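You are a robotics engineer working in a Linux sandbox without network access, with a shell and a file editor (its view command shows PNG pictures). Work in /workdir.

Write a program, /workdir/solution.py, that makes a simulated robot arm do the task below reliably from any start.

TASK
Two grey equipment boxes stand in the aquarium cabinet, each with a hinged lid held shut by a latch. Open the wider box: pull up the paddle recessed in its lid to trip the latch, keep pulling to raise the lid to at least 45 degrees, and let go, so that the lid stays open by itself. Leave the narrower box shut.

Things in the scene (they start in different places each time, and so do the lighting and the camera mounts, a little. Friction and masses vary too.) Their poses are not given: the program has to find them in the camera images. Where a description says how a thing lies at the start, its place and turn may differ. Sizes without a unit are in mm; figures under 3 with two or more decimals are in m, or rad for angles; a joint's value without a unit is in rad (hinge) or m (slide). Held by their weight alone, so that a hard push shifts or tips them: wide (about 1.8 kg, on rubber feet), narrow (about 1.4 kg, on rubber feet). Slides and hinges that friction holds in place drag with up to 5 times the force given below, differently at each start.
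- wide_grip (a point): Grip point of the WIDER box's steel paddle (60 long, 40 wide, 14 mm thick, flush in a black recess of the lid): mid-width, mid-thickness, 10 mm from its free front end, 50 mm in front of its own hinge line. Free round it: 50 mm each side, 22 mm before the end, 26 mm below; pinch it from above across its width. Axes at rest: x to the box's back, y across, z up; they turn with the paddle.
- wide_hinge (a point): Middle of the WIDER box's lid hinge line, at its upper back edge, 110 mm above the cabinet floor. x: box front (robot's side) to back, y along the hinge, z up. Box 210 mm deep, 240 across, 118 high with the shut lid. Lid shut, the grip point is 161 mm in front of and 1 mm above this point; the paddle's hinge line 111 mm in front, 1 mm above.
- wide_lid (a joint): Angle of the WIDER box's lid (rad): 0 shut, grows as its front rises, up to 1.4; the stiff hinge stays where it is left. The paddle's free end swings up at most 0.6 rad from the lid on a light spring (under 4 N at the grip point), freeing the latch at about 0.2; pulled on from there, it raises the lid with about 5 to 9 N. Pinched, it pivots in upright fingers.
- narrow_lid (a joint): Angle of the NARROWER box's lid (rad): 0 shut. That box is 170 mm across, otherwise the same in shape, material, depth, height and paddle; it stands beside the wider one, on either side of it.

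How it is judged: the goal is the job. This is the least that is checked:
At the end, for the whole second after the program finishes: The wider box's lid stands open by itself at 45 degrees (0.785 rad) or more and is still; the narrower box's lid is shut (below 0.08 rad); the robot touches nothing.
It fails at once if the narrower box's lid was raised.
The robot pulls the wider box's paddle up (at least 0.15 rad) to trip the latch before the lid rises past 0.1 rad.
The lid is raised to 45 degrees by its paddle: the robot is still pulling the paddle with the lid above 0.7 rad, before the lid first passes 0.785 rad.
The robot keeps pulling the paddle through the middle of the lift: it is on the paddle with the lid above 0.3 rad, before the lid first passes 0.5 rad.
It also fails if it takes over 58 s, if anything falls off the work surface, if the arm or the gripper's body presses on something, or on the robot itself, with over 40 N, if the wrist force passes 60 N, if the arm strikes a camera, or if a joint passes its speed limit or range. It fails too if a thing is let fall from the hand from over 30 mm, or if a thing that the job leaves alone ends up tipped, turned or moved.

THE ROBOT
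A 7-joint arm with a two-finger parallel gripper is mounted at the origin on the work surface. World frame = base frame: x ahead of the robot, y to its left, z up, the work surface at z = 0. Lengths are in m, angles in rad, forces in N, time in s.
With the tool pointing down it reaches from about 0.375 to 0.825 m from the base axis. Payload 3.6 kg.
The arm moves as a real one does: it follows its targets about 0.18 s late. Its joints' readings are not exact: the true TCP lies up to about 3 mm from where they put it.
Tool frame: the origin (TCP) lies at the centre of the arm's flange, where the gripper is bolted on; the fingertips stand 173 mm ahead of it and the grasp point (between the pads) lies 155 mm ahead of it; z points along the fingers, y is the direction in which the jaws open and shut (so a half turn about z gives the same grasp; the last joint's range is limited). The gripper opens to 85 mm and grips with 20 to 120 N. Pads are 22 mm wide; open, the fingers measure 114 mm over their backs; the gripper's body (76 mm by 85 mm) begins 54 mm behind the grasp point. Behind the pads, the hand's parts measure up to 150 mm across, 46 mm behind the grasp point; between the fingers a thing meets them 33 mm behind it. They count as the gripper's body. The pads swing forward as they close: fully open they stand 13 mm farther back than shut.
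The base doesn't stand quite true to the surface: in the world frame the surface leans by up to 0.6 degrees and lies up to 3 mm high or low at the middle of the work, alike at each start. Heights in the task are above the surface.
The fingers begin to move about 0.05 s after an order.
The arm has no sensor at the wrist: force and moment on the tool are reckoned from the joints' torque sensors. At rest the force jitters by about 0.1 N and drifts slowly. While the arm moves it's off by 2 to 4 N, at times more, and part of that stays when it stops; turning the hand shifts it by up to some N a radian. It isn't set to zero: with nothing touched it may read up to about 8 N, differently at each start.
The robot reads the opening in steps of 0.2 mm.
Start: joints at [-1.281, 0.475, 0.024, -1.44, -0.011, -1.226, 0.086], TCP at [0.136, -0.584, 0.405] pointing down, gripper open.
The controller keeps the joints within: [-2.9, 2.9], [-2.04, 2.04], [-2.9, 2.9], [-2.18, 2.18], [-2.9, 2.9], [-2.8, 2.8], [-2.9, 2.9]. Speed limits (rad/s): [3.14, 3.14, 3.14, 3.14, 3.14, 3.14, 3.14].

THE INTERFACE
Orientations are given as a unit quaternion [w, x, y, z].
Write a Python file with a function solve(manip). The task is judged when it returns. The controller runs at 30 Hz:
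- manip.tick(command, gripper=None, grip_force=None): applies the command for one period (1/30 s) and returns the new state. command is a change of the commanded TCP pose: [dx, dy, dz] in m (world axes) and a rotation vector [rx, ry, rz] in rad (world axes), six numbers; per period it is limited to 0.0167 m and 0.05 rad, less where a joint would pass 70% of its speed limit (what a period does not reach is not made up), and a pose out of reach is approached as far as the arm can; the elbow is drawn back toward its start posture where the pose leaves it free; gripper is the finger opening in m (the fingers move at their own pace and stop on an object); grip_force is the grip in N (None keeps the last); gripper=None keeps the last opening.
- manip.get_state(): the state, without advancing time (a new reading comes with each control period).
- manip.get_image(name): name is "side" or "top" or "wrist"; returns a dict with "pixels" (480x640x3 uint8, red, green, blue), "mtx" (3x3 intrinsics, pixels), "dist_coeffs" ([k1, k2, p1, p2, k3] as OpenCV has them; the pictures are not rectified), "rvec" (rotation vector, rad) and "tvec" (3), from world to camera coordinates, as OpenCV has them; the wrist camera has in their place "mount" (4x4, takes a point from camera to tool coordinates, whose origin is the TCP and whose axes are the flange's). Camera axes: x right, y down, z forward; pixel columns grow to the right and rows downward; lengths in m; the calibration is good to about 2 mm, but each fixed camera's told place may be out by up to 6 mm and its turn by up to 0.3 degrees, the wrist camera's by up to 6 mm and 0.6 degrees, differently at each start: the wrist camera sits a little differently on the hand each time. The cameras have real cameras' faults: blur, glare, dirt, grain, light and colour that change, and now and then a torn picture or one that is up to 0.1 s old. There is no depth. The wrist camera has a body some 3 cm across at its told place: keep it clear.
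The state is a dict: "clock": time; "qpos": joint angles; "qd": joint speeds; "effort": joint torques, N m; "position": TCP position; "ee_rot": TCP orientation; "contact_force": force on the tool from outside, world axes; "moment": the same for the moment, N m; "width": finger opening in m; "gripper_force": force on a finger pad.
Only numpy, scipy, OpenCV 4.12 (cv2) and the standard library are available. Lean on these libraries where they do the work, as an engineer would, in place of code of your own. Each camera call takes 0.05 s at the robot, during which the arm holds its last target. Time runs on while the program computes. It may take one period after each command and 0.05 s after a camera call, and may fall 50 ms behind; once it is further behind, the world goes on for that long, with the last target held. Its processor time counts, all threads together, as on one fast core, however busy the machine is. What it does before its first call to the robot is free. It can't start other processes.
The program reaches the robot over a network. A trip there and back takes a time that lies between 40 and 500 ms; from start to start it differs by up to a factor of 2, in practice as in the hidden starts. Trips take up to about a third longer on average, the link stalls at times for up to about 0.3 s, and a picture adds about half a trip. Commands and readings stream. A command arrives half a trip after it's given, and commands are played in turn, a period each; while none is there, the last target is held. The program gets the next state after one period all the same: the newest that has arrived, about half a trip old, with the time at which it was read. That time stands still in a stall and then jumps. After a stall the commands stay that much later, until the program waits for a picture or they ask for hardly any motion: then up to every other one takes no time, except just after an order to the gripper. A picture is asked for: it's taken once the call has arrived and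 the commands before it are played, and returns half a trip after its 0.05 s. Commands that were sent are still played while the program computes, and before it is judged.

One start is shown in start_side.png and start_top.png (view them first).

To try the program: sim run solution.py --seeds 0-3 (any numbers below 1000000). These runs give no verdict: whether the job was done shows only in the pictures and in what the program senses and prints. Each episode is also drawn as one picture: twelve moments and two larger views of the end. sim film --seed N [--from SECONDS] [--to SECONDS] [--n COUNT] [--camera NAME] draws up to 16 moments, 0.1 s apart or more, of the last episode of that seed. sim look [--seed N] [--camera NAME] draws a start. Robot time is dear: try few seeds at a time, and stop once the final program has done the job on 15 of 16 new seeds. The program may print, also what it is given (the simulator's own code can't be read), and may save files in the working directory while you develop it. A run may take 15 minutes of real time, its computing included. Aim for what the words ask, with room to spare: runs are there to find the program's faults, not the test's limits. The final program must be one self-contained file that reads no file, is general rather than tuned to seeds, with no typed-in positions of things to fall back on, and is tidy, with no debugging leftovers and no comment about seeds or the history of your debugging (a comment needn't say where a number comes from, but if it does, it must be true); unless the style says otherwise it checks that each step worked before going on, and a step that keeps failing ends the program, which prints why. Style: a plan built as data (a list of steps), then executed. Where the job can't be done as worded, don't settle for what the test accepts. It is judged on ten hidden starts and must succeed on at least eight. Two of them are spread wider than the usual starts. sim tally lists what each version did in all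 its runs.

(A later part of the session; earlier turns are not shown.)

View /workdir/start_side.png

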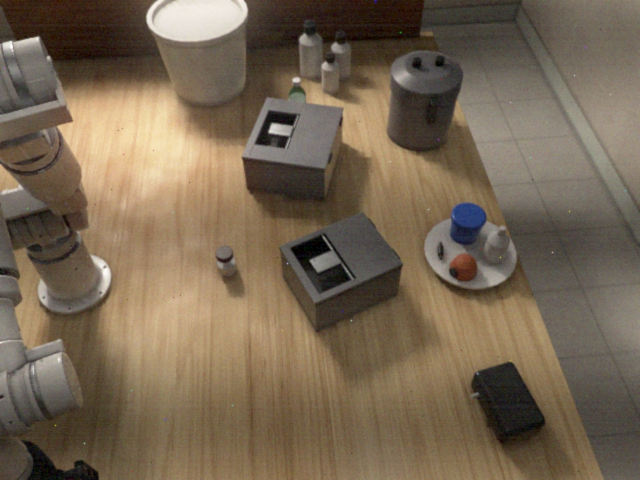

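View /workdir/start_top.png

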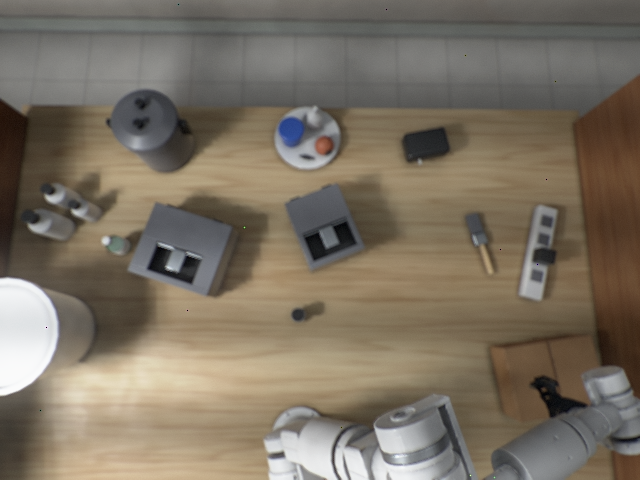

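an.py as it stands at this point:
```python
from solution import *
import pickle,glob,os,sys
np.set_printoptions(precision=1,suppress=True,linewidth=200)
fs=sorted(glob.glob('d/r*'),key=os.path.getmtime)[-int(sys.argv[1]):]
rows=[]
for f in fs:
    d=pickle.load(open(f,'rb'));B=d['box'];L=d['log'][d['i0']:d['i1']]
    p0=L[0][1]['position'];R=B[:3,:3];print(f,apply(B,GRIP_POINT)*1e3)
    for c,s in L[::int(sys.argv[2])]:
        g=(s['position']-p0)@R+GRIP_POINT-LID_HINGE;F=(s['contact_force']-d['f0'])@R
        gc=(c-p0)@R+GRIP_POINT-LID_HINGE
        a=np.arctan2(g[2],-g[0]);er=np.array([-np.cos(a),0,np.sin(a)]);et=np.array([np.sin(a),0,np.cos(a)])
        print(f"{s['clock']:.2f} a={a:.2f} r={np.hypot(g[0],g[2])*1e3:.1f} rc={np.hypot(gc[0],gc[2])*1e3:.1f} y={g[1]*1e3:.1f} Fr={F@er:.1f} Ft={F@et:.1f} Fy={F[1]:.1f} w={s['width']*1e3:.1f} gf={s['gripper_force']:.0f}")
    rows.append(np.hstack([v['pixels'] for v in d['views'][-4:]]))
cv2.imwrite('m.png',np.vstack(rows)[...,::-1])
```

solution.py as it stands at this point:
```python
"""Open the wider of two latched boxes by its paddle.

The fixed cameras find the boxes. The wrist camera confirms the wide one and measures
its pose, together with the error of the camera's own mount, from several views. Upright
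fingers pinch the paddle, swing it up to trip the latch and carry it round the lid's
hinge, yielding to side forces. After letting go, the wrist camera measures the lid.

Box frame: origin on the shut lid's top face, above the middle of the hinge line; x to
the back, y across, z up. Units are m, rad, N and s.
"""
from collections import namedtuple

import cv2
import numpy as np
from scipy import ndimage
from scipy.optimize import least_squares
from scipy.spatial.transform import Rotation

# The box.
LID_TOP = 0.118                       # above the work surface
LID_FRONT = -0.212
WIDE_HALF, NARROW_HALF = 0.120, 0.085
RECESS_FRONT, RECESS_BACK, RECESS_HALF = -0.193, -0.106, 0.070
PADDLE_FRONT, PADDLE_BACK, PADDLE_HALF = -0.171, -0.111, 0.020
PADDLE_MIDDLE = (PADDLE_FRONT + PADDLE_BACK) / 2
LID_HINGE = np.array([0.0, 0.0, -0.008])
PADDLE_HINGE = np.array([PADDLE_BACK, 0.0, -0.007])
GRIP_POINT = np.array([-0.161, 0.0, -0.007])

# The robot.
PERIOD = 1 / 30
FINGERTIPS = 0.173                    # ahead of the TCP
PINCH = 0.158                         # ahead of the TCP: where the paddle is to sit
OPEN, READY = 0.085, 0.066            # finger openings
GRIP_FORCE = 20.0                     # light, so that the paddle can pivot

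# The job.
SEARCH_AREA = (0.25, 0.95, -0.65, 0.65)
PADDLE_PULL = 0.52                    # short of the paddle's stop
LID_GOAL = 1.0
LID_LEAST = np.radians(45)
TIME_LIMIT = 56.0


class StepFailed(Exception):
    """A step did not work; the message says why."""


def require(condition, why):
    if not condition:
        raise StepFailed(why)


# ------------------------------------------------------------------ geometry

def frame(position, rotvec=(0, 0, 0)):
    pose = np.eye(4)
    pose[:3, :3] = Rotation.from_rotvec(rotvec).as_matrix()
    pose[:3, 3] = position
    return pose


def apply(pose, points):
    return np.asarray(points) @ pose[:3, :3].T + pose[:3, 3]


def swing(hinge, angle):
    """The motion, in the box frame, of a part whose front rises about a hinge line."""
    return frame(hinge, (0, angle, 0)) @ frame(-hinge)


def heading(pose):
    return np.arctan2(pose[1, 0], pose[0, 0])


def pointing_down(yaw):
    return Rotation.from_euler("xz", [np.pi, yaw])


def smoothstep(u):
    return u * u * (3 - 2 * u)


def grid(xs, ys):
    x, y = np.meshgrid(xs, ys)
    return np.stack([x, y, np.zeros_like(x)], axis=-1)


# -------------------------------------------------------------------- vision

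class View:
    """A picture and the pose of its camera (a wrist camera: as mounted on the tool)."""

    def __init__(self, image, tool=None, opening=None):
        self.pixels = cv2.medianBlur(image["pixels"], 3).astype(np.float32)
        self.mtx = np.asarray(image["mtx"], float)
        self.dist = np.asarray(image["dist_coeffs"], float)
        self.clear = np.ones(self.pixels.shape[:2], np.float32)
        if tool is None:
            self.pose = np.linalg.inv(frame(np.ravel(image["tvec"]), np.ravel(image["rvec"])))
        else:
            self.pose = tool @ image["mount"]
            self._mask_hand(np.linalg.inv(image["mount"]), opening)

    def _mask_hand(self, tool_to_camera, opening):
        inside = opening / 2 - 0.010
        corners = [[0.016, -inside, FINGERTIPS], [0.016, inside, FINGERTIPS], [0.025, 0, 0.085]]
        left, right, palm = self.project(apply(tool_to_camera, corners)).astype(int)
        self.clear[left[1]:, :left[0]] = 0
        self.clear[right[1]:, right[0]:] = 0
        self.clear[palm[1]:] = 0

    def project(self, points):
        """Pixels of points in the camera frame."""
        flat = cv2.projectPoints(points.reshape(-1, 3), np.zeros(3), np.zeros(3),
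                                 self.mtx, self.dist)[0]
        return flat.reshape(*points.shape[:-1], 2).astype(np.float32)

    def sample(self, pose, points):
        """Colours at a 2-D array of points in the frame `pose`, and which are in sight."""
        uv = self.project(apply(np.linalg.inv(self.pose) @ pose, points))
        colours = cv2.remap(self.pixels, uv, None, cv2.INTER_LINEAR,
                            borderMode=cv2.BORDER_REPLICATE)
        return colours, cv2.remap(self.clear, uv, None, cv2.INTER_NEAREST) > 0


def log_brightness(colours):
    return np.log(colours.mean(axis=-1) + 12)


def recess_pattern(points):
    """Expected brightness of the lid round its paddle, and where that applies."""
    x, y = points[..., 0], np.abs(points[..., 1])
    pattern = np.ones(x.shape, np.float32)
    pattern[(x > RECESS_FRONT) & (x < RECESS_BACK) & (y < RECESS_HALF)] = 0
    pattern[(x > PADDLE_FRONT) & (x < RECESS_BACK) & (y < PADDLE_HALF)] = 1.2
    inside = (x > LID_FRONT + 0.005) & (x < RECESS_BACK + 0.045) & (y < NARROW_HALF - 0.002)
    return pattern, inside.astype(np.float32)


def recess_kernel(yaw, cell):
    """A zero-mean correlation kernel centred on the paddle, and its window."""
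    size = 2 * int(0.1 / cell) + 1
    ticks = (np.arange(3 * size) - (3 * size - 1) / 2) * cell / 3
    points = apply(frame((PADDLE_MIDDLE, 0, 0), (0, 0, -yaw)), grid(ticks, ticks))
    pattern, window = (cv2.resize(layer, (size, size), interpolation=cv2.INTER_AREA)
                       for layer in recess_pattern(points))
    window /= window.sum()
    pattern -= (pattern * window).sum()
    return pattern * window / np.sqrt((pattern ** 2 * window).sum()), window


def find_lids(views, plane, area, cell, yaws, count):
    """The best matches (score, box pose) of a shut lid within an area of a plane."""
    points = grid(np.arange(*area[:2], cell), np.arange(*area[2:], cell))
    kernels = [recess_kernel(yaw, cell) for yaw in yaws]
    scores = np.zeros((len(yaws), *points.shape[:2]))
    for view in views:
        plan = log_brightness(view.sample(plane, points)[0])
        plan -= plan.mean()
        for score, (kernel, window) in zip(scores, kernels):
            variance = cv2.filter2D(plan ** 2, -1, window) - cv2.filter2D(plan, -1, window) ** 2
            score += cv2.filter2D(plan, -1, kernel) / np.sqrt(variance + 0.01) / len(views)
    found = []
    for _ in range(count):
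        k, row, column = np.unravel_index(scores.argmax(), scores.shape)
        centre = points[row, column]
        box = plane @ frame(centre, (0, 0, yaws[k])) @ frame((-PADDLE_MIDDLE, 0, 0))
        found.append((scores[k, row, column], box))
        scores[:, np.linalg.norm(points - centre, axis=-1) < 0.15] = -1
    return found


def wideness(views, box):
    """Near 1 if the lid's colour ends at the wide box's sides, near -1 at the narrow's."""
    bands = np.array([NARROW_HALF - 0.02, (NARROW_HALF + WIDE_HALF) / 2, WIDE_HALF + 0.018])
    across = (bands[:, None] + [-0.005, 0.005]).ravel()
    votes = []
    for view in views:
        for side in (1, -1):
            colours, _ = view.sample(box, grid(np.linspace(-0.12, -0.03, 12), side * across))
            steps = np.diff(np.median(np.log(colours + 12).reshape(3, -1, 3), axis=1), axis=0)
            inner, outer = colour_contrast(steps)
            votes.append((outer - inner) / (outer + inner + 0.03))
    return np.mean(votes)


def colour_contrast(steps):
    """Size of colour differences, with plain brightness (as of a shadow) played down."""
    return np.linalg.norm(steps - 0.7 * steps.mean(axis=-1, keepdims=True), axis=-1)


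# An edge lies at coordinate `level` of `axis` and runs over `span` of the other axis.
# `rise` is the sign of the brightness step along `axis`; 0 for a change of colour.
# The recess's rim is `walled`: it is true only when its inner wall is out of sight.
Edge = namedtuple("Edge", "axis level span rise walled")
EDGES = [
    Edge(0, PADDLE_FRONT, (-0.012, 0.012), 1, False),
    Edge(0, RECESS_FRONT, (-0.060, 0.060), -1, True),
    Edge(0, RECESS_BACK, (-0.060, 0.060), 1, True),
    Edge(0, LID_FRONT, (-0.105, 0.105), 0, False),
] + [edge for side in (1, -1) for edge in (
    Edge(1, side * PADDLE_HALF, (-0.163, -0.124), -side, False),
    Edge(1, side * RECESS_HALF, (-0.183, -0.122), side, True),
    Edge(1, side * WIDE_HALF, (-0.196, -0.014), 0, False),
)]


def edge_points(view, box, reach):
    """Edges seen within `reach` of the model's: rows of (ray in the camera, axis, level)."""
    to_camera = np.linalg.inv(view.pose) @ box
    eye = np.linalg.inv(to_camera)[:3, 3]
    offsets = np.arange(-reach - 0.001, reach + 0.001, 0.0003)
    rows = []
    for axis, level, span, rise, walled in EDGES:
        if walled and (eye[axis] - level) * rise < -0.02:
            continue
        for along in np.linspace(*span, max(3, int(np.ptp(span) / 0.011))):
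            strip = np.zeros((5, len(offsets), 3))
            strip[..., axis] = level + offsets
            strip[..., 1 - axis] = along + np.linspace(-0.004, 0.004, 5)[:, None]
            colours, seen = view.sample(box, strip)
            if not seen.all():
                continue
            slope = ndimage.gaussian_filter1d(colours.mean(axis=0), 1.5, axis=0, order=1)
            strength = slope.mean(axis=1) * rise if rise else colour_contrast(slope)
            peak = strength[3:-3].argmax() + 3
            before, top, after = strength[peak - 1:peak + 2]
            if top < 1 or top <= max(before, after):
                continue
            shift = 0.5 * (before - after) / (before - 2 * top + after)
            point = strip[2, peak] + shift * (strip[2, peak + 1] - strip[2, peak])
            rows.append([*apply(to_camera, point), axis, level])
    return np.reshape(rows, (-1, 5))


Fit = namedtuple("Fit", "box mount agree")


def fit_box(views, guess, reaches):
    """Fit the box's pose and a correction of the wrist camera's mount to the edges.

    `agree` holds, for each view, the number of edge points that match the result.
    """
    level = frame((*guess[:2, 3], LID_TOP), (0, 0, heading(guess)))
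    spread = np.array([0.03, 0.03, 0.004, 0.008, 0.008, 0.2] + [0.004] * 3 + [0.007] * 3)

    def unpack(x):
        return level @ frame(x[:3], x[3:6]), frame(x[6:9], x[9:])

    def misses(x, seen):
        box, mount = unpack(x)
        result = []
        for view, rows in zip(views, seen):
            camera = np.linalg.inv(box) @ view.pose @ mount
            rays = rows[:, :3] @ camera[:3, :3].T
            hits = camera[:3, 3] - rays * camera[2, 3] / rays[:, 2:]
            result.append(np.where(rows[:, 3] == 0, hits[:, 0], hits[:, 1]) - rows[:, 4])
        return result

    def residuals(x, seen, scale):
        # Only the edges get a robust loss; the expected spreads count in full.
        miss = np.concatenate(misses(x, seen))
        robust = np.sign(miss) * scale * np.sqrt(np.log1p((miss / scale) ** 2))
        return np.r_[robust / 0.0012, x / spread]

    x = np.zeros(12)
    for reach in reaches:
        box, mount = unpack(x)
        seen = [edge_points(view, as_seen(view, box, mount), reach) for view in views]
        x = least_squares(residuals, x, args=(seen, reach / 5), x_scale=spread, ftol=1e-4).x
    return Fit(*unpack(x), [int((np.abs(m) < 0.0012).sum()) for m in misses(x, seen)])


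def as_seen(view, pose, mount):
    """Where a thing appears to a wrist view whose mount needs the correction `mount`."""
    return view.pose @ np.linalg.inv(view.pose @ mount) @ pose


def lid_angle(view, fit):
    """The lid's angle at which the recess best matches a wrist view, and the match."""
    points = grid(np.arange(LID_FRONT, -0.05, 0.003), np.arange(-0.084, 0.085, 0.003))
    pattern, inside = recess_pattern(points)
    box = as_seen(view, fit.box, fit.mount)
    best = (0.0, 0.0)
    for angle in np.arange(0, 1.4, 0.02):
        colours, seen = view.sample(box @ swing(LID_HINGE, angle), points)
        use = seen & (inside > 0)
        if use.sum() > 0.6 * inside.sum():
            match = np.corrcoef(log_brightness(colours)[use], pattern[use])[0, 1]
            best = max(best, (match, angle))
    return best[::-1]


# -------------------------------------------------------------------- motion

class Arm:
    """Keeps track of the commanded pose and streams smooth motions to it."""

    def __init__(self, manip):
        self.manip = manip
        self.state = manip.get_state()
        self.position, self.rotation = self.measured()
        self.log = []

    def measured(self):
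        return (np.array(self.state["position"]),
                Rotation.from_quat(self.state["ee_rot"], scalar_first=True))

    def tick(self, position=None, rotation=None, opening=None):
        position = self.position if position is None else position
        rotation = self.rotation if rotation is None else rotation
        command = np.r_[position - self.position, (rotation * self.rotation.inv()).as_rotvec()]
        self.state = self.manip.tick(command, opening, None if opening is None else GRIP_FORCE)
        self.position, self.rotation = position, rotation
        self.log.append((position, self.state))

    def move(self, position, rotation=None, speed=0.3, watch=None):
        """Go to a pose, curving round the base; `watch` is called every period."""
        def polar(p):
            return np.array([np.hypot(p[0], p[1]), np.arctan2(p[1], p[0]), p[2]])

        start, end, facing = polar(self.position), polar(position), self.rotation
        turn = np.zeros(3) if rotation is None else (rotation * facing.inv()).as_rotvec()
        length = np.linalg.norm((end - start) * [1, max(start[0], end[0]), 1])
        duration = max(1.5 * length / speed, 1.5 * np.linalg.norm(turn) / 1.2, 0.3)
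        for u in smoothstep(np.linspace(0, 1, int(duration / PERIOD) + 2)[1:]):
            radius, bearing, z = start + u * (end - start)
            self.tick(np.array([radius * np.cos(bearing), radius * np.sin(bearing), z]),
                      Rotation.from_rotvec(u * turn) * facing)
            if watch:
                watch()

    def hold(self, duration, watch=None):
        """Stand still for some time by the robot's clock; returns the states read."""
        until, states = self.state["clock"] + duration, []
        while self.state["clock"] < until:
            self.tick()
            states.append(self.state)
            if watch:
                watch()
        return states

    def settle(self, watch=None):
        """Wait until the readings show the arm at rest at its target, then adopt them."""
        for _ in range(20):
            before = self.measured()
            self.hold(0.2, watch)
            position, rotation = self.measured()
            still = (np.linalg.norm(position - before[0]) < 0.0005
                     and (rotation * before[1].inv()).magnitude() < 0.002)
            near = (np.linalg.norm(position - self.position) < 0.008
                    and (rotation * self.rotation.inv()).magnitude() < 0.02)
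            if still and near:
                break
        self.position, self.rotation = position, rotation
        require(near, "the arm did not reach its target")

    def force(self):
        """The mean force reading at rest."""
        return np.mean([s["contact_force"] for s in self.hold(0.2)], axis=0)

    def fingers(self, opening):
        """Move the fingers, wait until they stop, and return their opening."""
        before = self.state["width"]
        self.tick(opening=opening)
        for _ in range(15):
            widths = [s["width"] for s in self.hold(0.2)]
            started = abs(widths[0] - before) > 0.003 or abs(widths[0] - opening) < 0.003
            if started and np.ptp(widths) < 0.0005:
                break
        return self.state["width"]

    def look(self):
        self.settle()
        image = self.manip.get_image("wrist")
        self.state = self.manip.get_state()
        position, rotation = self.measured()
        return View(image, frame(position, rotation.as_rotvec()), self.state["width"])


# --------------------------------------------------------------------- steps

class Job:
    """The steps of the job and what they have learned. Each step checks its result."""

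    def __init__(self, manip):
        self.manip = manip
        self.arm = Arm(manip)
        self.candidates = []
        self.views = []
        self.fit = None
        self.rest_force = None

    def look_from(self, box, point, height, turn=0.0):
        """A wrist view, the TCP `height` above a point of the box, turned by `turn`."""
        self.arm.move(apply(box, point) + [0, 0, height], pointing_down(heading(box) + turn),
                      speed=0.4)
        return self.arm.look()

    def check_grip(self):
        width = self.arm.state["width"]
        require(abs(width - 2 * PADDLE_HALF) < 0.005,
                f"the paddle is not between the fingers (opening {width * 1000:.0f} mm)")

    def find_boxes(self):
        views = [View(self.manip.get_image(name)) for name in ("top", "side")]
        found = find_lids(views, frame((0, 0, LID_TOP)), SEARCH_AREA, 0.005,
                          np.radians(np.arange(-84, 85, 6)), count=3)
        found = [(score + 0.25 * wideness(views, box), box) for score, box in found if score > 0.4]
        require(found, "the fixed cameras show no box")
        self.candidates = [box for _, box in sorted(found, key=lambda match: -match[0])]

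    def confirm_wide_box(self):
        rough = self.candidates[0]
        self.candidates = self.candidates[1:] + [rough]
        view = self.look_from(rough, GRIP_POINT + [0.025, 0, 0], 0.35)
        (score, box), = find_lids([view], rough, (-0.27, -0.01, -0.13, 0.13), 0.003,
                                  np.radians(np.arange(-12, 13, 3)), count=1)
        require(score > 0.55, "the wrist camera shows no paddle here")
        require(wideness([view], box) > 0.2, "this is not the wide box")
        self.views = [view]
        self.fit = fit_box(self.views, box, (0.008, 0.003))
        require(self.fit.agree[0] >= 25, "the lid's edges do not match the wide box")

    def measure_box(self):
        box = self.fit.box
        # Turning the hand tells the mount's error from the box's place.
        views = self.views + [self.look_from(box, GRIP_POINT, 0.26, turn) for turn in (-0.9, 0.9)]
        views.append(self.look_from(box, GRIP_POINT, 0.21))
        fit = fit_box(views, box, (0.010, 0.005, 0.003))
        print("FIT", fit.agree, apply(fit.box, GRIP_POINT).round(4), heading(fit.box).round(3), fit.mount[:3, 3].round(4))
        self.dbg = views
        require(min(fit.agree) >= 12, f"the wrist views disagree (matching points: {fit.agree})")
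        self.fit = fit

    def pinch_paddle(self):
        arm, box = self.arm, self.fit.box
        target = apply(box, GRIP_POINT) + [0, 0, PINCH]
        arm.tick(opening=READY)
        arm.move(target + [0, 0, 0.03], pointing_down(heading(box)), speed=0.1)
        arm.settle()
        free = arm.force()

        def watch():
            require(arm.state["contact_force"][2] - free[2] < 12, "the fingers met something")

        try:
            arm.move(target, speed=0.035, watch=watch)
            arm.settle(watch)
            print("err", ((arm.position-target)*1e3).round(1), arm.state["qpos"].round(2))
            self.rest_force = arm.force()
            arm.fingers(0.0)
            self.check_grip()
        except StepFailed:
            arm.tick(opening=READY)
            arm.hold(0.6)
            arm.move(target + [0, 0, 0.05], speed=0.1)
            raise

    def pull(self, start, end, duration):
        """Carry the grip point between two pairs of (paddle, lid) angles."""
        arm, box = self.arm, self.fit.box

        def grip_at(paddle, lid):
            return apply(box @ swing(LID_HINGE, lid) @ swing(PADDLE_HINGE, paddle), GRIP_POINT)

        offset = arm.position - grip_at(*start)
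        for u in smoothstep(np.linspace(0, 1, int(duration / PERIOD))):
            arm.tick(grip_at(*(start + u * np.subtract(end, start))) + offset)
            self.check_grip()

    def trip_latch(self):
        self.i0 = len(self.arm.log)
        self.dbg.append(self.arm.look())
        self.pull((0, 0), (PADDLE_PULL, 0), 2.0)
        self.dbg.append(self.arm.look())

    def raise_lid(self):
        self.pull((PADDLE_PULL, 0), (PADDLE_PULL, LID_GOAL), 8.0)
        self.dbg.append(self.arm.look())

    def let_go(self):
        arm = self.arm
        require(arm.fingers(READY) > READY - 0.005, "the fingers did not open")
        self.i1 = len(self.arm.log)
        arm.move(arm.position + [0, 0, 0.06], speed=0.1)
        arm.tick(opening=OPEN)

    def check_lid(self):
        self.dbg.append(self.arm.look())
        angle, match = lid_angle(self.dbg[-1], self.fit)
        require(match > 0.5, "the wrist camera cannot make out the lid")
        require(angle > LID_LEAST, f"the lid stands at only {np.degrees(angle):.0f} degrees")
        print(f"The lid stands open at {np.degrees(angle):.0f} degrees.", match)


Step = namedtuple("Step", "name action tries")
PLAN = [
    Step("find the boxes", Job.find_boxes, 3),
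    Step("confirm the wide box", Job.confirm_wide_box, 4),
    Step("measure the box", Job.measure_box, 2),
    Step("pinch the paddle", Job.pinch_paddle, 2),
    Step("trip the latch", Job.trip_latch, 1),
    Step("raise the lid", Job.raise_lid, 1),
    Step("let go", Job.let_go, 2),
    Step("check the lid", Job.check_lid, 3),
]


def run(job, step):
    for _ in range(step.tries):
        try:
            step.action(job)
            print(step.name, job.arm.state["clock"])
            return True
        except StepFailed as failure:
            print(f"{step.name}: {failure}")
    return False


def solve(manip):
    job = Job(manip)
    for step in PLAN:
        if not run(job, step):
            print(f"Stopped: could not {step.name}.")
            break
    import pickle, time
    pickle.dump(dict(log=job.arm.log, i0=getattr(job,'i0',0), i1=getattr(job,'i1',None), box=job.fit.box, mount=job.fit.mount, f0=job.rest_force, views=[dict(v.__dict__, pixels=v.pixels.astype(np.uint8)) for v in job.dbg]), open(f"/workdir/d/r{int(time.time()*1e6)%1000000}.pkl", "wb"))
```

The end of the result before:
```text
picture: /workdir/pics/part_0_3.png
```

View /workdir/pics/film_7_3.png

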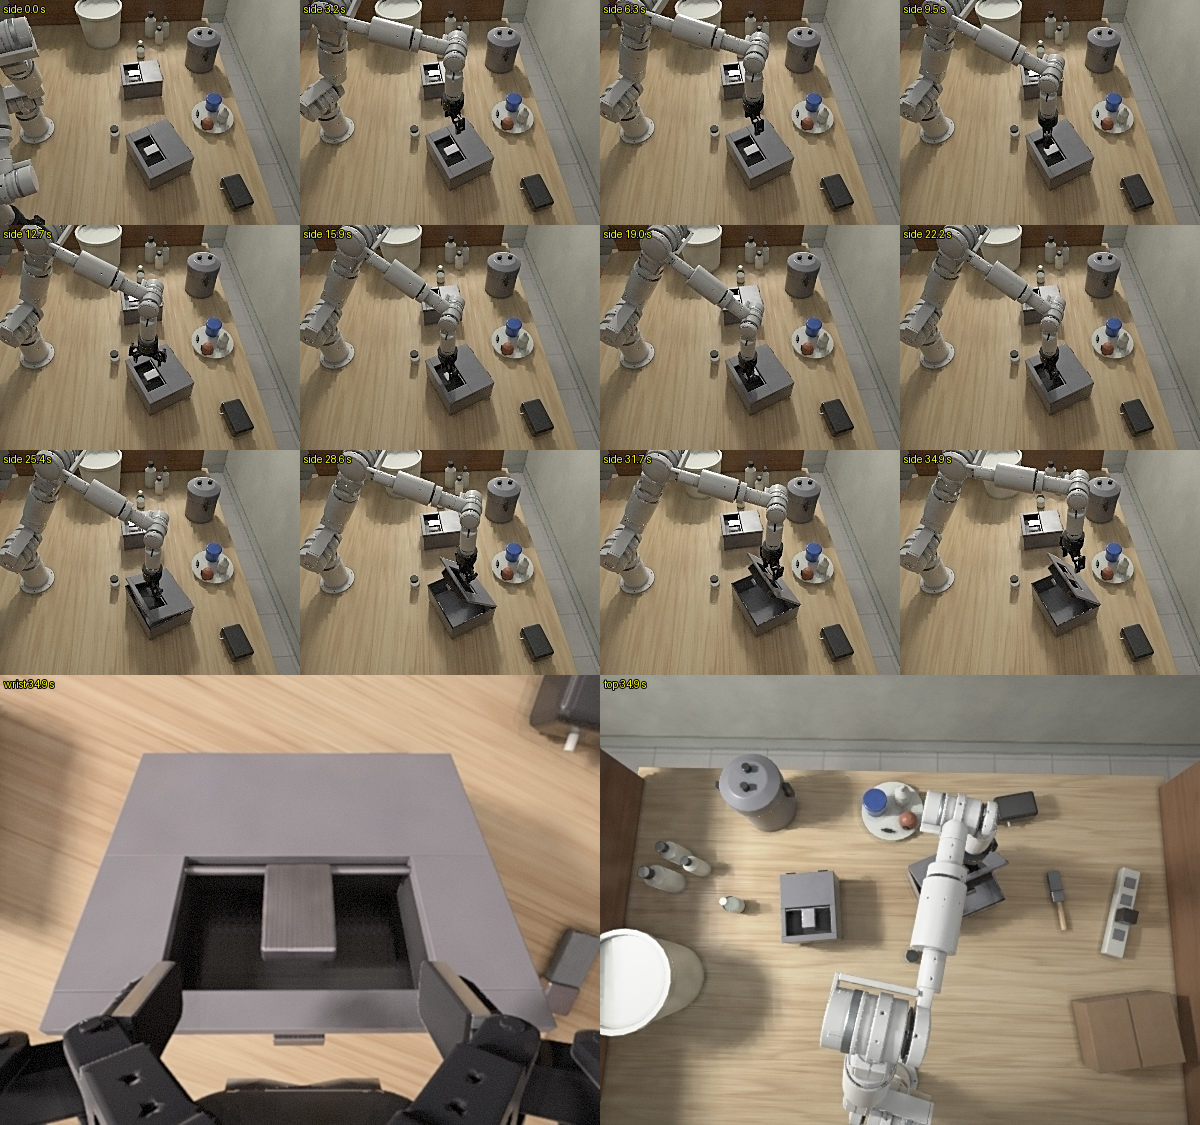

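```bash
cd /workdir; python3 - <<'E'
s=open('solution.py').read()
a=s.index("    def pull(self");b=s.index("    def let_go")
s=s[:a]+'''    def pull(self, start, end, duration):
        """Carry the grip point between two pairs of (paddle, lid) angles.

        The path gives way to forces along the hinge line and along the radius from it,
        which would only drag the box about.
        """
        arm, box = self.arm, self.fit.box
        hinge, across = apply(box, LID_HINGE), box[:3, 1]

        def grip_at(paddle, lid):
            return apply(box @ swing(LID_HINGE, lid) @ swing(PADDLE_HINGE, paddle), GRIP_POINT)

        offset, given, clock = arm.position - grip_at(*start), np.zeros(2), arm.state["clock"]
        for u in smoothstep(np.linspace(0, 1, int(duration / PERIOD))):
            grip = grip_at(*(start + u * np.subtract(end, start)))
            axes = np.array([(grip - hinge) / np.linalg.norm(grip - hinge), across])
            force = arm.state["contact_force"] - self.rest_force
            require(np.linalg.norm(force) < 30, "the lid resists too hard")
            if arm.state["clock"] > clock:
                clock = arm.state["clock"]
                given += GIVE * PERIOD * np.clip(axes @ force - [LEAN, 0], -6, 6)
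                given = np.clip(given, -0.012, 0.012)
            arm.tick(grip + offset + given @ axes)
            self.check_grip()

    def trip_latch(self):
        self.i0 = len(self.arm.log)
        self.dbg = [self.arm.look()]
        self.pull((0, 0), (PADDLE_PULL, 0), 2.0)
        self.dbg.append(self.arm.look())

    def raise_lid(self):
        for k in range(4):
            self.pull((PADDLE_PULL, k*LID_GOAL/4), (PADDLE_PULL, (k+1)*LID_GOAL/4), 2.5)
            self.dbg.append(self.arm.look())

'''+s[b:]
s=s.replace("LID_GOAL = 1.0\n","LID_GOAL = 1.0\nGIVE = 0.00015                        # m/s of yielding per N of side force\nLEAN = 2.0                            # push toward the hinge that keeps the paddle up\n")
open('solution.py','w').write(s)
E
cat > lid.py <<'E'
import solution as S
from solution import *
import pickle,glob,os,sys
np.set_printoptions(precision=1,suppress=True,linewidth=200)
ALL=S.EDGES
def fitpose(v,mount,P0,edges,free,reaches):
    S.EDGES=edges; x=np.zeros(len(free(None)))
    for reach in reaches:
        rows=edge_points(v,as_seen(v,P0@free(x),mount),reach)
        def res(x):
            c=np.linalg.inv(P0@free(x))@v.pose@mount; r=rows[:,:3]@c[:3,:3].T;h=c[:3,3]-r*c[2,3]/r[:,2:]
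            return np.where(rows[:,3]==0,h[:,0],h[:,1])-rows[:,4]
        if len(rows)<3: return x*np.nan,0
        x=least_squares(lambda x:np.r_[res(x),x*.003],x,loss='cauchy',f_scale=reach/5).x
    return x,len(rows)
R=[]
for f in sorted(glob.glob('d/r*'),key=os.path.getmtime)[-int(sys.argv[1]):]:
    d=pickle.load(open(f,'rb'));row=[];print(f)
    for vd in d['views']:
        v=View.__new__(View);v.__dict__=dict(vd,pixels=vd['pixels'].astype(np.float32))
        B=d['box'];a,m=lid_angle(v,Fit(B,d['mount'],0))
        E=[e for e in ALL if abs(e.level) not in(PADDLE_HALF,-PADDLE_FRONT)]+[Edge(0,0.0,(-.05,.05),0,False)]
        v.clear[395:]=0
        if m==0:
            t=apply(np.linalg.inv(B),(v.pose@d['mount'])[:3,3]); a=0
        fr=lambda x:[0]*4 if x is None else frame((x[0],x[1],x[2]))@swing(LID_HINGE,x[3])
        x,n=fitpose(v,d['mount'],B,E,lambda x:fr(x) if x is None else fr(x+[0,0,0,a]),(.008,.004,.003))
        L=B@fr(x+[0,0,0,a]);o=vd['pixels'].copy()
        T=np.linalg.inv(v.pose@d['mount'])
        for e in E:
            P=np.zeros((12,3));P[:,e.axis]=e.level;P[:,1-e.axis]=np.linspace(*e.span,12)
            for u in v.project(apply(T@L,P)): cv2.circle(o,tuple(np.clip(u,-999,999).astype(int)),1,(255,0,0),-1)
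        for ph in(0,.2,.4,.6):
            u=v.project(apply(T@L@swing(PADDLE_HINGE,ph),np.array([[-.171,-.02,0],[-.171,-.012,0],[-.171,.012,0],[-.171,.02,0]]))).astype(int)
            for k in(0,2):cv2.line(o,tuple(u[k]),tuple(u[k+1]),(0,255,int(ph*400)),1)
        cam=apply(np.linalg.inv(L),(v.pose@np.linalg.inv(pickle.load(open(glob.glob('d/p*')[0],'rb'))['wrist']['mount'])@[0,0,PINCH,1])[:3])-PADDLE_HINGE
        print(f'  ncc {a:.2f} {m:.2f} lid {a+x[3]:.3f} shift',x[:3]*1e3,n,f'pinch: dist {np.hypot(cam[0],cam[2])*1e3:.1f} ang {np.arctan2(cam[2],-cam[0]):.2f}')
        row.append(o[40:440,100:540])
    R.append(np.hstack(row[-6:]))
cv2.imwrite('m.png',np.vstack(R)[...,::-1])
E
python3 lid.py 1; sim run solution.py --seeds 41-41; python3 an.py 1 12;python3 lid.py 1
```

View /workdir/m.png

```text
d/r212740.pkl
  ncc 0.00 0.89 lid -0.003 shift [-0.1  0.2  0.1] 51 pinch: dist 192.3 ang 1.40
  ncc 0.00 0.88 lid -0.023 shift [0.1 0.5 5.7] 37 pinch: dist 109.5 ang 1.12
  ncc 0.00 0.89 lid -0.027 shift [ 0.  -0.3  5.5] 38 pinch: dist 111.7 ang 1.14
  ncc 0.00 0.86 lid -0.012 shift [ 0.1 -0.6  1.5] 17 pinch: dist 70.8 ang 0.80
seed 41: ran (42.22 s, 0.65 s of it while the program computed)
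  peaks (forces smoothed over 0.04 s; joint_speed as a share of its limit): {'wrist_N': 15.95, 'joint_speed': 0.35}
  printed:
    find the boxes 0.0
    confirm the wide box 6.675
    FIT [57, 33, 37, 29] [0.5357 0.3672 0.1162] 0.152 [-0.0008  0.0062  0.0059]
    measure the box 16.9083
    err [-0.  -0.   0.5] [ 0.65  0.68  0.03 -1.44 -0.02 -1.02  0.54]
    pinch the paddle 21.8417
    trip the latch 25.0167
    raise the lid 38.0
    let go 39.6083
    The lid stands open at 62 degrees. 0.7864061815145318
    check the lid 40.7583
seed 41 drawn, picture: /workdir/pics/film_8_41.png
1 run
d/r152562.pkl [535.7 367.2 116.2]
21.88 a=0.01 r=161.0 rc=161.0 y=0.0 Fr=1.4 Ft=2.0 Fy=-2.7 w=39.5 gf=27
22.56 a=0.01 r=161.0 rc=161.0 y=0.1 Fr=2.3 Ft=3.4 Fy=-5.4 w=39.5 gf=27
22.95 a=0.01 r=161.0 rc=160.9 y=0.0 Fr=2.0 Ft=3.2 Fy=-4.8 w=39.5 gf=27
23.35 a=0.02 r=160.9 rc=159.8 y=-0.2 Fr=-4.6 Ft=-9.3 Fy=-1.7 w=39.5 gf=25
23.75 a=0.09 r=160.0 rc=157.8 y=-0.2 Fr=-1.5 Ft=-9.0 Fy=-3.7 w=39.5 gf=25
24.15 a=0.14 r=158.3 rc=156.2 y=-0.2 Fr=3.7 Ft=-11.6 Fy=-3.6 w=39.5 gf=24
24.55 a=0.16 r=156.9 rc=156.1 y=-0.2 Fr=5.3 Ft=-12.4 Fy=-2.0 w=39.5 gf=24
25.22 a=0.16 r=156.8 rc=156.9 y=-0.2 Fr=5.5 Ft=-12.1 Fy=-2.6 w=39.5 gf=24
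25.62 a=0.17 r=156.5 rc=157.0 y=-0.3 Fr=3.0 Ft=-10.7 Fy=-2.3 w=39.5 gf=24
26.02 a=0.21 r=155.4 rc=156.8 y=-0.7 Fr=-3.1 Ft=-15.1 Fy=-1.9 w=39.5 gf=23
26.42 a=0.26 r=156.0 rc=156.4 y=-0.6 Fr=-4.5 Ft=-15.6 Fy=-0.3 w=39.5 gf=23
26.82 a=0.32 r=155.9 rc=156.0 y=-0.6 Fr=-6.2 Ft=-14.0 Fy=1.3 w=39.5 gf=23
27.22 a=0.37 r=155.9 rc=155.6 y=-0.4 Fr=-6.3 Ft=-15.1 Fy=-3.0 w=39.5 gf=22
27.62 a=0.41 r=155.9 rc=155.4 y=-0.2 Fr=-2.1 Ft=-14.8 Fy=-2.8 w=39.5 gf=22
28.02 a=0.41 r=155.5 rc=155.4 y=-0.1 Fr=-2.2 Ft=-14.9 Fy=-3.9 w=39.5 gf=22
28.69 a=0.42 r=155.2 rc=155.4 y=-0.4 Fr=-1.5 Ft=-13.8 Fy=-0.1 w=39.5 gf=22
29.10 a=0.43 r=154.6 rc=155.1 y=-1.0 Fr=-3.5 Ft=-15.0 Fy=0.7 w=39.5 gf=22
29.50 a=0.47 r=154.7 rc=154.7 y=-1.0 Fr=-4.6 Ft=-15.5 Fy=-0.6 w=39.5 gf=22
29.89 a=0.54 r=155.2 rc=154.3 y=-1.1 Fr=-5.6 Ft=-14.2 Fy=1.1 w=39.5 gf=22
30.29 a=0.59 r=154.0 rc=154.0 y=-1.3 Fr=-5.6 Ft=-15.4 Fy=1.2 w=39.5 gf=22
30.70 a=0.64 r=153.3 rc=153.6 y=-1.3 Fr=-5.9 Ft=-14.3 Fy=1.3 w=39.5 gf=22
31.09 a=0.67 r=153.0 rc=153.5 y=-1.2 Fr=-4.1 Ft=-12.1 Fy=-2.2 w=39.5 gf=22
31.78 a=0.67 r=152.9 rc=152.8 y=-1.0 Fr=-5.4 Ft=-12.8 Fy=-2.2 w=39.5 gf=22
32.17 a=0.68 r=152.7 rc=152.4 y=-1.0 Fr=-4.2 Ft=-13.3 Fy=-4.3 w=39.5 gf=22
32.58 a=0.71 r=152.4 rc=152.1 y=-1.0 Fr=-7.7 Ft=-16.0 Fy=-0.7 w=39.5 gf=22
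32.98 a=0.77 r=152.1 rc=151.8 y=-1.2 Fr=-7.8 Ft=-13.1 Fy=-1.4 w=39.3 gf=22
33.38 a=0.83 r=151.7 rc=151.5 y=-1.5 Fr=-8.6 Ft=-14.5 Fy=-1.2 w=39.3 gf=22
33.78 a=0.88 r=151.4 rc=151.2 y=-1.7 Fr=-9.8 Ft=-13.8 Fy=-1.3 w=39.3 gf=22
34.17 a=0.92 r=151.1 rc=150.9 y=-1.7 Fr=-10.6 Ft=-14.0 Fy=-0.9 w=39.3 gf=22
34.87 a=0.92 r=150.9 rc=150.9 y=-1.7 Fr=-11.4 Ft=-14.3 Fy=-2.7 w=39.3 gf=22
35.27 a=0.93 r=150.9 rc=150.6 y=-1.7 Fr=-10.8 Ft=-14.3 Fy=-3.3 w=39.3 gf=22
35.67 a=0.95 r=150.5 rc=150.3 y=-1.7 Fr=-11.8 Ft=-13.4 Fy=-1.4 w=39.3 gf=22
36.06 a=1.00 r=150.1 rc=150.1 y=-2.0 Fr=-13.1 Ft=-12.8 Fy=-0.3 w=39.3 gf=22
36.46 a=1.07 r=150.0 rc=149.8 y=-2.1 Fr=-11.9 Ft=-12.3 Fy=-3.7 w=39.3 gf=22
36.86 a=1.12 r=149.6 rc=149.6 y=-2.2 Fr=-16.7 Ft=-10.8 Fy=-0.7 w=39.3 gf=22
37.27 a=1.17 r=149.4 rc=149.3 y=-2.3 Fr=-17.0 Ft=-9.0 Fy=-1.7 w=39.3 gf=22
37.67 a=1.18 r=149.2 rc=149.2 y=-2.3 Fr=-17.8 Ft=-10.4 Fy=-0.8 w=39.3 gf=22
38.34 a=1.20 r=151.0 rc=149.2 y=-2.6 Fr=-4.2 Ft=-0.7 Fy=-1.5 w=58.7 gf=0
d/r152562.pkl
Traceback (most recent call last):
  File "/workdir/lid.py", line 35, in <module>
    for k in(0,2):cv2.line(o,tuple(u[k]),tuple(u[k+1]),(0,255,int(ph*400)),1)
                  ~~~~~~~~^^^^^^^^^^^^^^^^^^^^^^^^^^^^^^^^^^^^^^^^^^^^^^^^^^^
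cv2.error: OpenCV(4.12.0) :-1: error: (-5:Bad argument) in function 'line'
> Overload resolution failed:
>  - Can't parse 'pt1'. Sequence item with index 0 has a wrong type
>  - Can't parse 'pt1'. Sequence item with index 0 has a wrong type

/workdir/lid.py:32: RuntimeWarning: invalid value encountered in cast
  for u in v.project(apply(T@L,P)): cv2.circle(o,tuple(np.clip(u,-999,999).astype(int)),1,(255,0,0),-1)
Traceback (most recent call last):
  File "/workdir/lid.py", line 32, in <module>
    for u in v.project(apply(T@L,P)): cv2.circle(o,tuple(np.clip(u,-999,999).astype(int)),1,(255,0,0),-1)
                                      ~~~~~~~~~~^^^^^^^^^^^^^^^^^^^^^^^^^^^^^^^^^^^^^^^^^^^^^^^^^^^^^^^^^
cv2.error: OpenCV(4.12.0) :-1: error: (-5:Bad argument) in function 'circle'
> Overload resolution failed:
>  - Can't parse 'center'. Sequence item with index 0 has a wrong type
>  - Can't parse 'center'. Sequence item with index 0 has a wrong type
```

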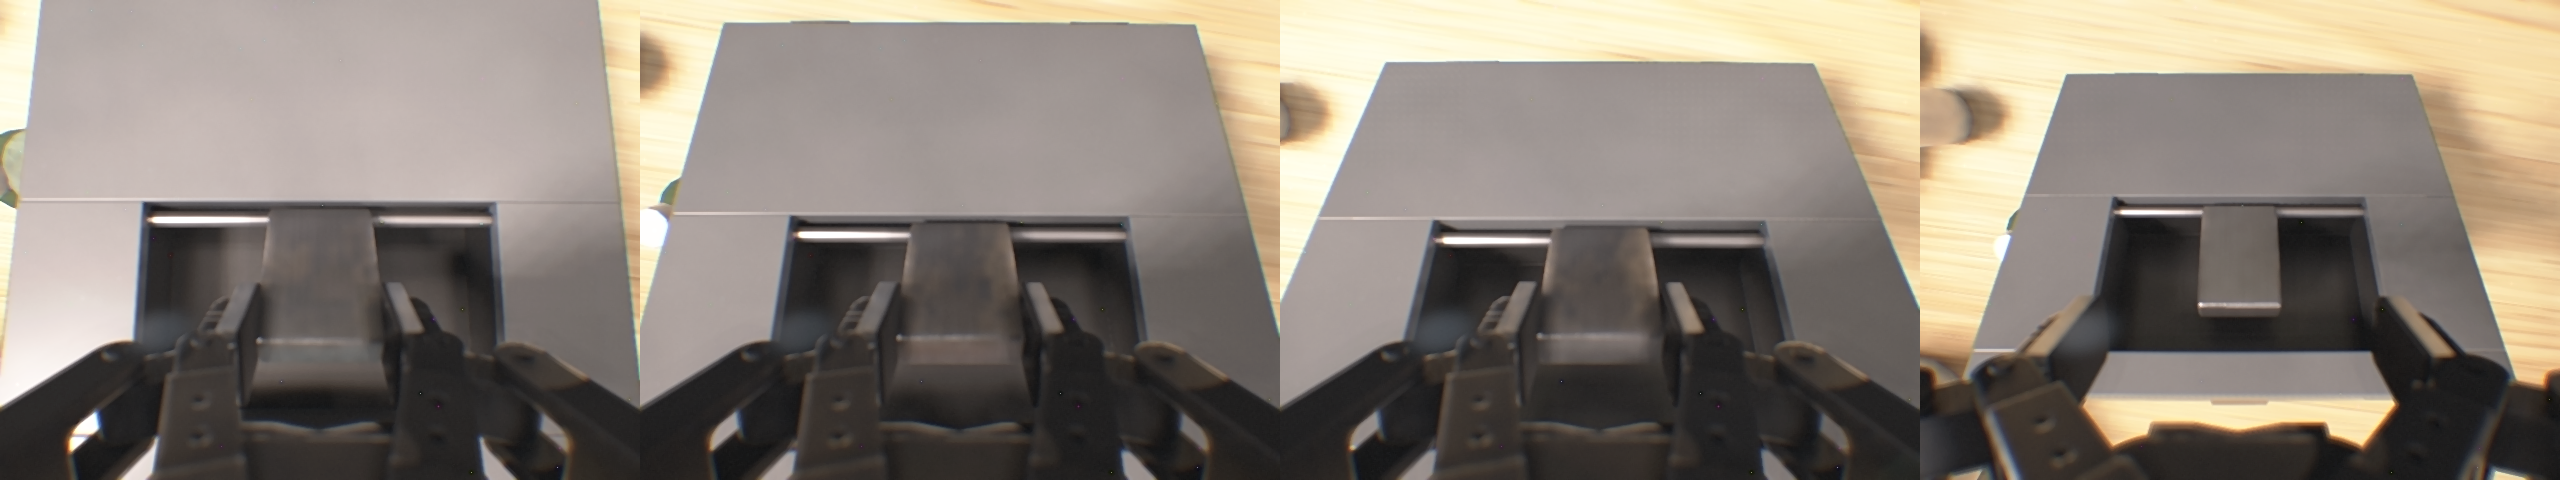

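```bash
cd /workdir; python3 - <<'E'
s=open('lid.py').read()
a=s.index("        if m==0:");b=s.index("        fr=lambda")
s=s[:a]+'''        g=apply(np.linalg.inv(B),(v.pose@np.linalg.inv(MT)@[0,0,PINCH,1])[:3])-LID_HINGE
        if np.hypot(g[0],g[2])<.17: a=max(0,np.arctan2(g[2],-g[0])-.14)
        v.clear[:330,:]=1;v.clear[280:,190:450]=0
'''+s[b:]
s=s.replace("R=[]","R=[];MT=pickle.load(open(glob.glob('d/p*')[0],'rb'))['wrist']['mount']")
s=s.replace("return x*np.nan,0","return x,0").replace("(.008,.004,.003)","(.012,.006,.003,.002)").replace("np.clip(u,-999,999).astype(int)","map(int,np.clip(u,-999,999))").replace("tuple(u[k]),tuple(u[k+1])","u[k].clip(-999,999).tolist(),u[k+1].clip(-999,999).tolist()")
s=s.replace("o[40:440,100:540]","o").replace("R.append(np.hstack(row[-6:]))","R.append(np.hstack(row[-4:]))\n    if len(sys.argv)>2:R.append(np.hstack(row[:4]))")
open('lid.py','w').write(s)
E
python3 lid.py 2 >o.txt; cat o.txt; python3 lid.py 1 1 >/dev/null; sim film --seed 41 --from 22 --to 40 --n 6 --camera side
```

View /workdir/m.png

View /workdir/pics/part_0_3.png

```text
d/r212740.pkl
  ncc 0.00 0.89 lid -0.010 shift [0.  0.2 0.7] 43 pinch: dist 192.5 ang 1.41
  ncc 0.00 0.88 lid -0.026 shift [0.2 0.5 5.7] 32 pinch: dist 109.8 ang 1.12
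  ncc 0.00 0.89 lid -0.024 shift [-0.  -0.3  5.3] 36 pinch: dist 111.5 ang 1.13
  ncc 0.17 0.86 lid 0.180 shift [  8.2  -0.  134.1] 0 pinch: dist 119.5 ang -1.23
  ncc 0.00 0.00 lid 0.010 shift [ 9.5 -0.  96.6] 0 pinch: dist 114.5 ang -1.04
  ncc 0.02 0.00 lid 0.034 shift [ 17.5  -0.  135.5] 0 pinch: dist 129.9 ang -1.12
  ncc 1.03 0.42 lid 0.854 shift [18.   0.6 15.6] 19 pinch: dist 44.5 ang 0.56
  ncc 1.10 0.81 lid 0.884 shift [18.   0.8 14.7] 26 pinch: dist 103.1 ang 0.59
d/r152562.pkl
  ncc 0.00 0.00 lid 0.012 shift [  4.4   0.  115.2] 0 pinch: dist 128.3 ang -1.14
  ncc 0.02 0.80 lid 0.039 shift [ 10.4  -0.  136.6] 0 pinch: dist 128.3 ang -1.17
  ncc 0.28 0.68 lid 0.279 shift [0. 0. 0.] 0 pinch: dist 47.8 ang 0.45
  ncc 0.53 0.27 lid 0.404 shift [ 1.5 -1.7  3.4] 18 pinch: dist 51.3 ang 0.77
  ncc 0.79 0.25 lid 0.622 shift [ 5.9 -2.   8.3] 20 pinch: dist 47.8 ang 0.80
  ncc 1.05 0.33 lid 0.818 shift [18.  -2.5 16.8] 18 pinch: dist 40.3 ang 0.77
  ncc 1.08 0.79 lid 0.817 shift [18.1 -2.4 17. ] 24 pinch: dist 100.1 ang 0.76
picture: /workdir/pics/part_1_41.png
/workdir/solution.py:119: RuntimeWarning: overflow encountered in cast
  return flat.reshape(*points.shape[:-1], 2).astype(np.float32)
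/workdir/solution.py:119: RuntimeWarning: overflow encountered in cast
  return flat.reshape(*points.shape[:-1], 2).astype(np.float32)
```

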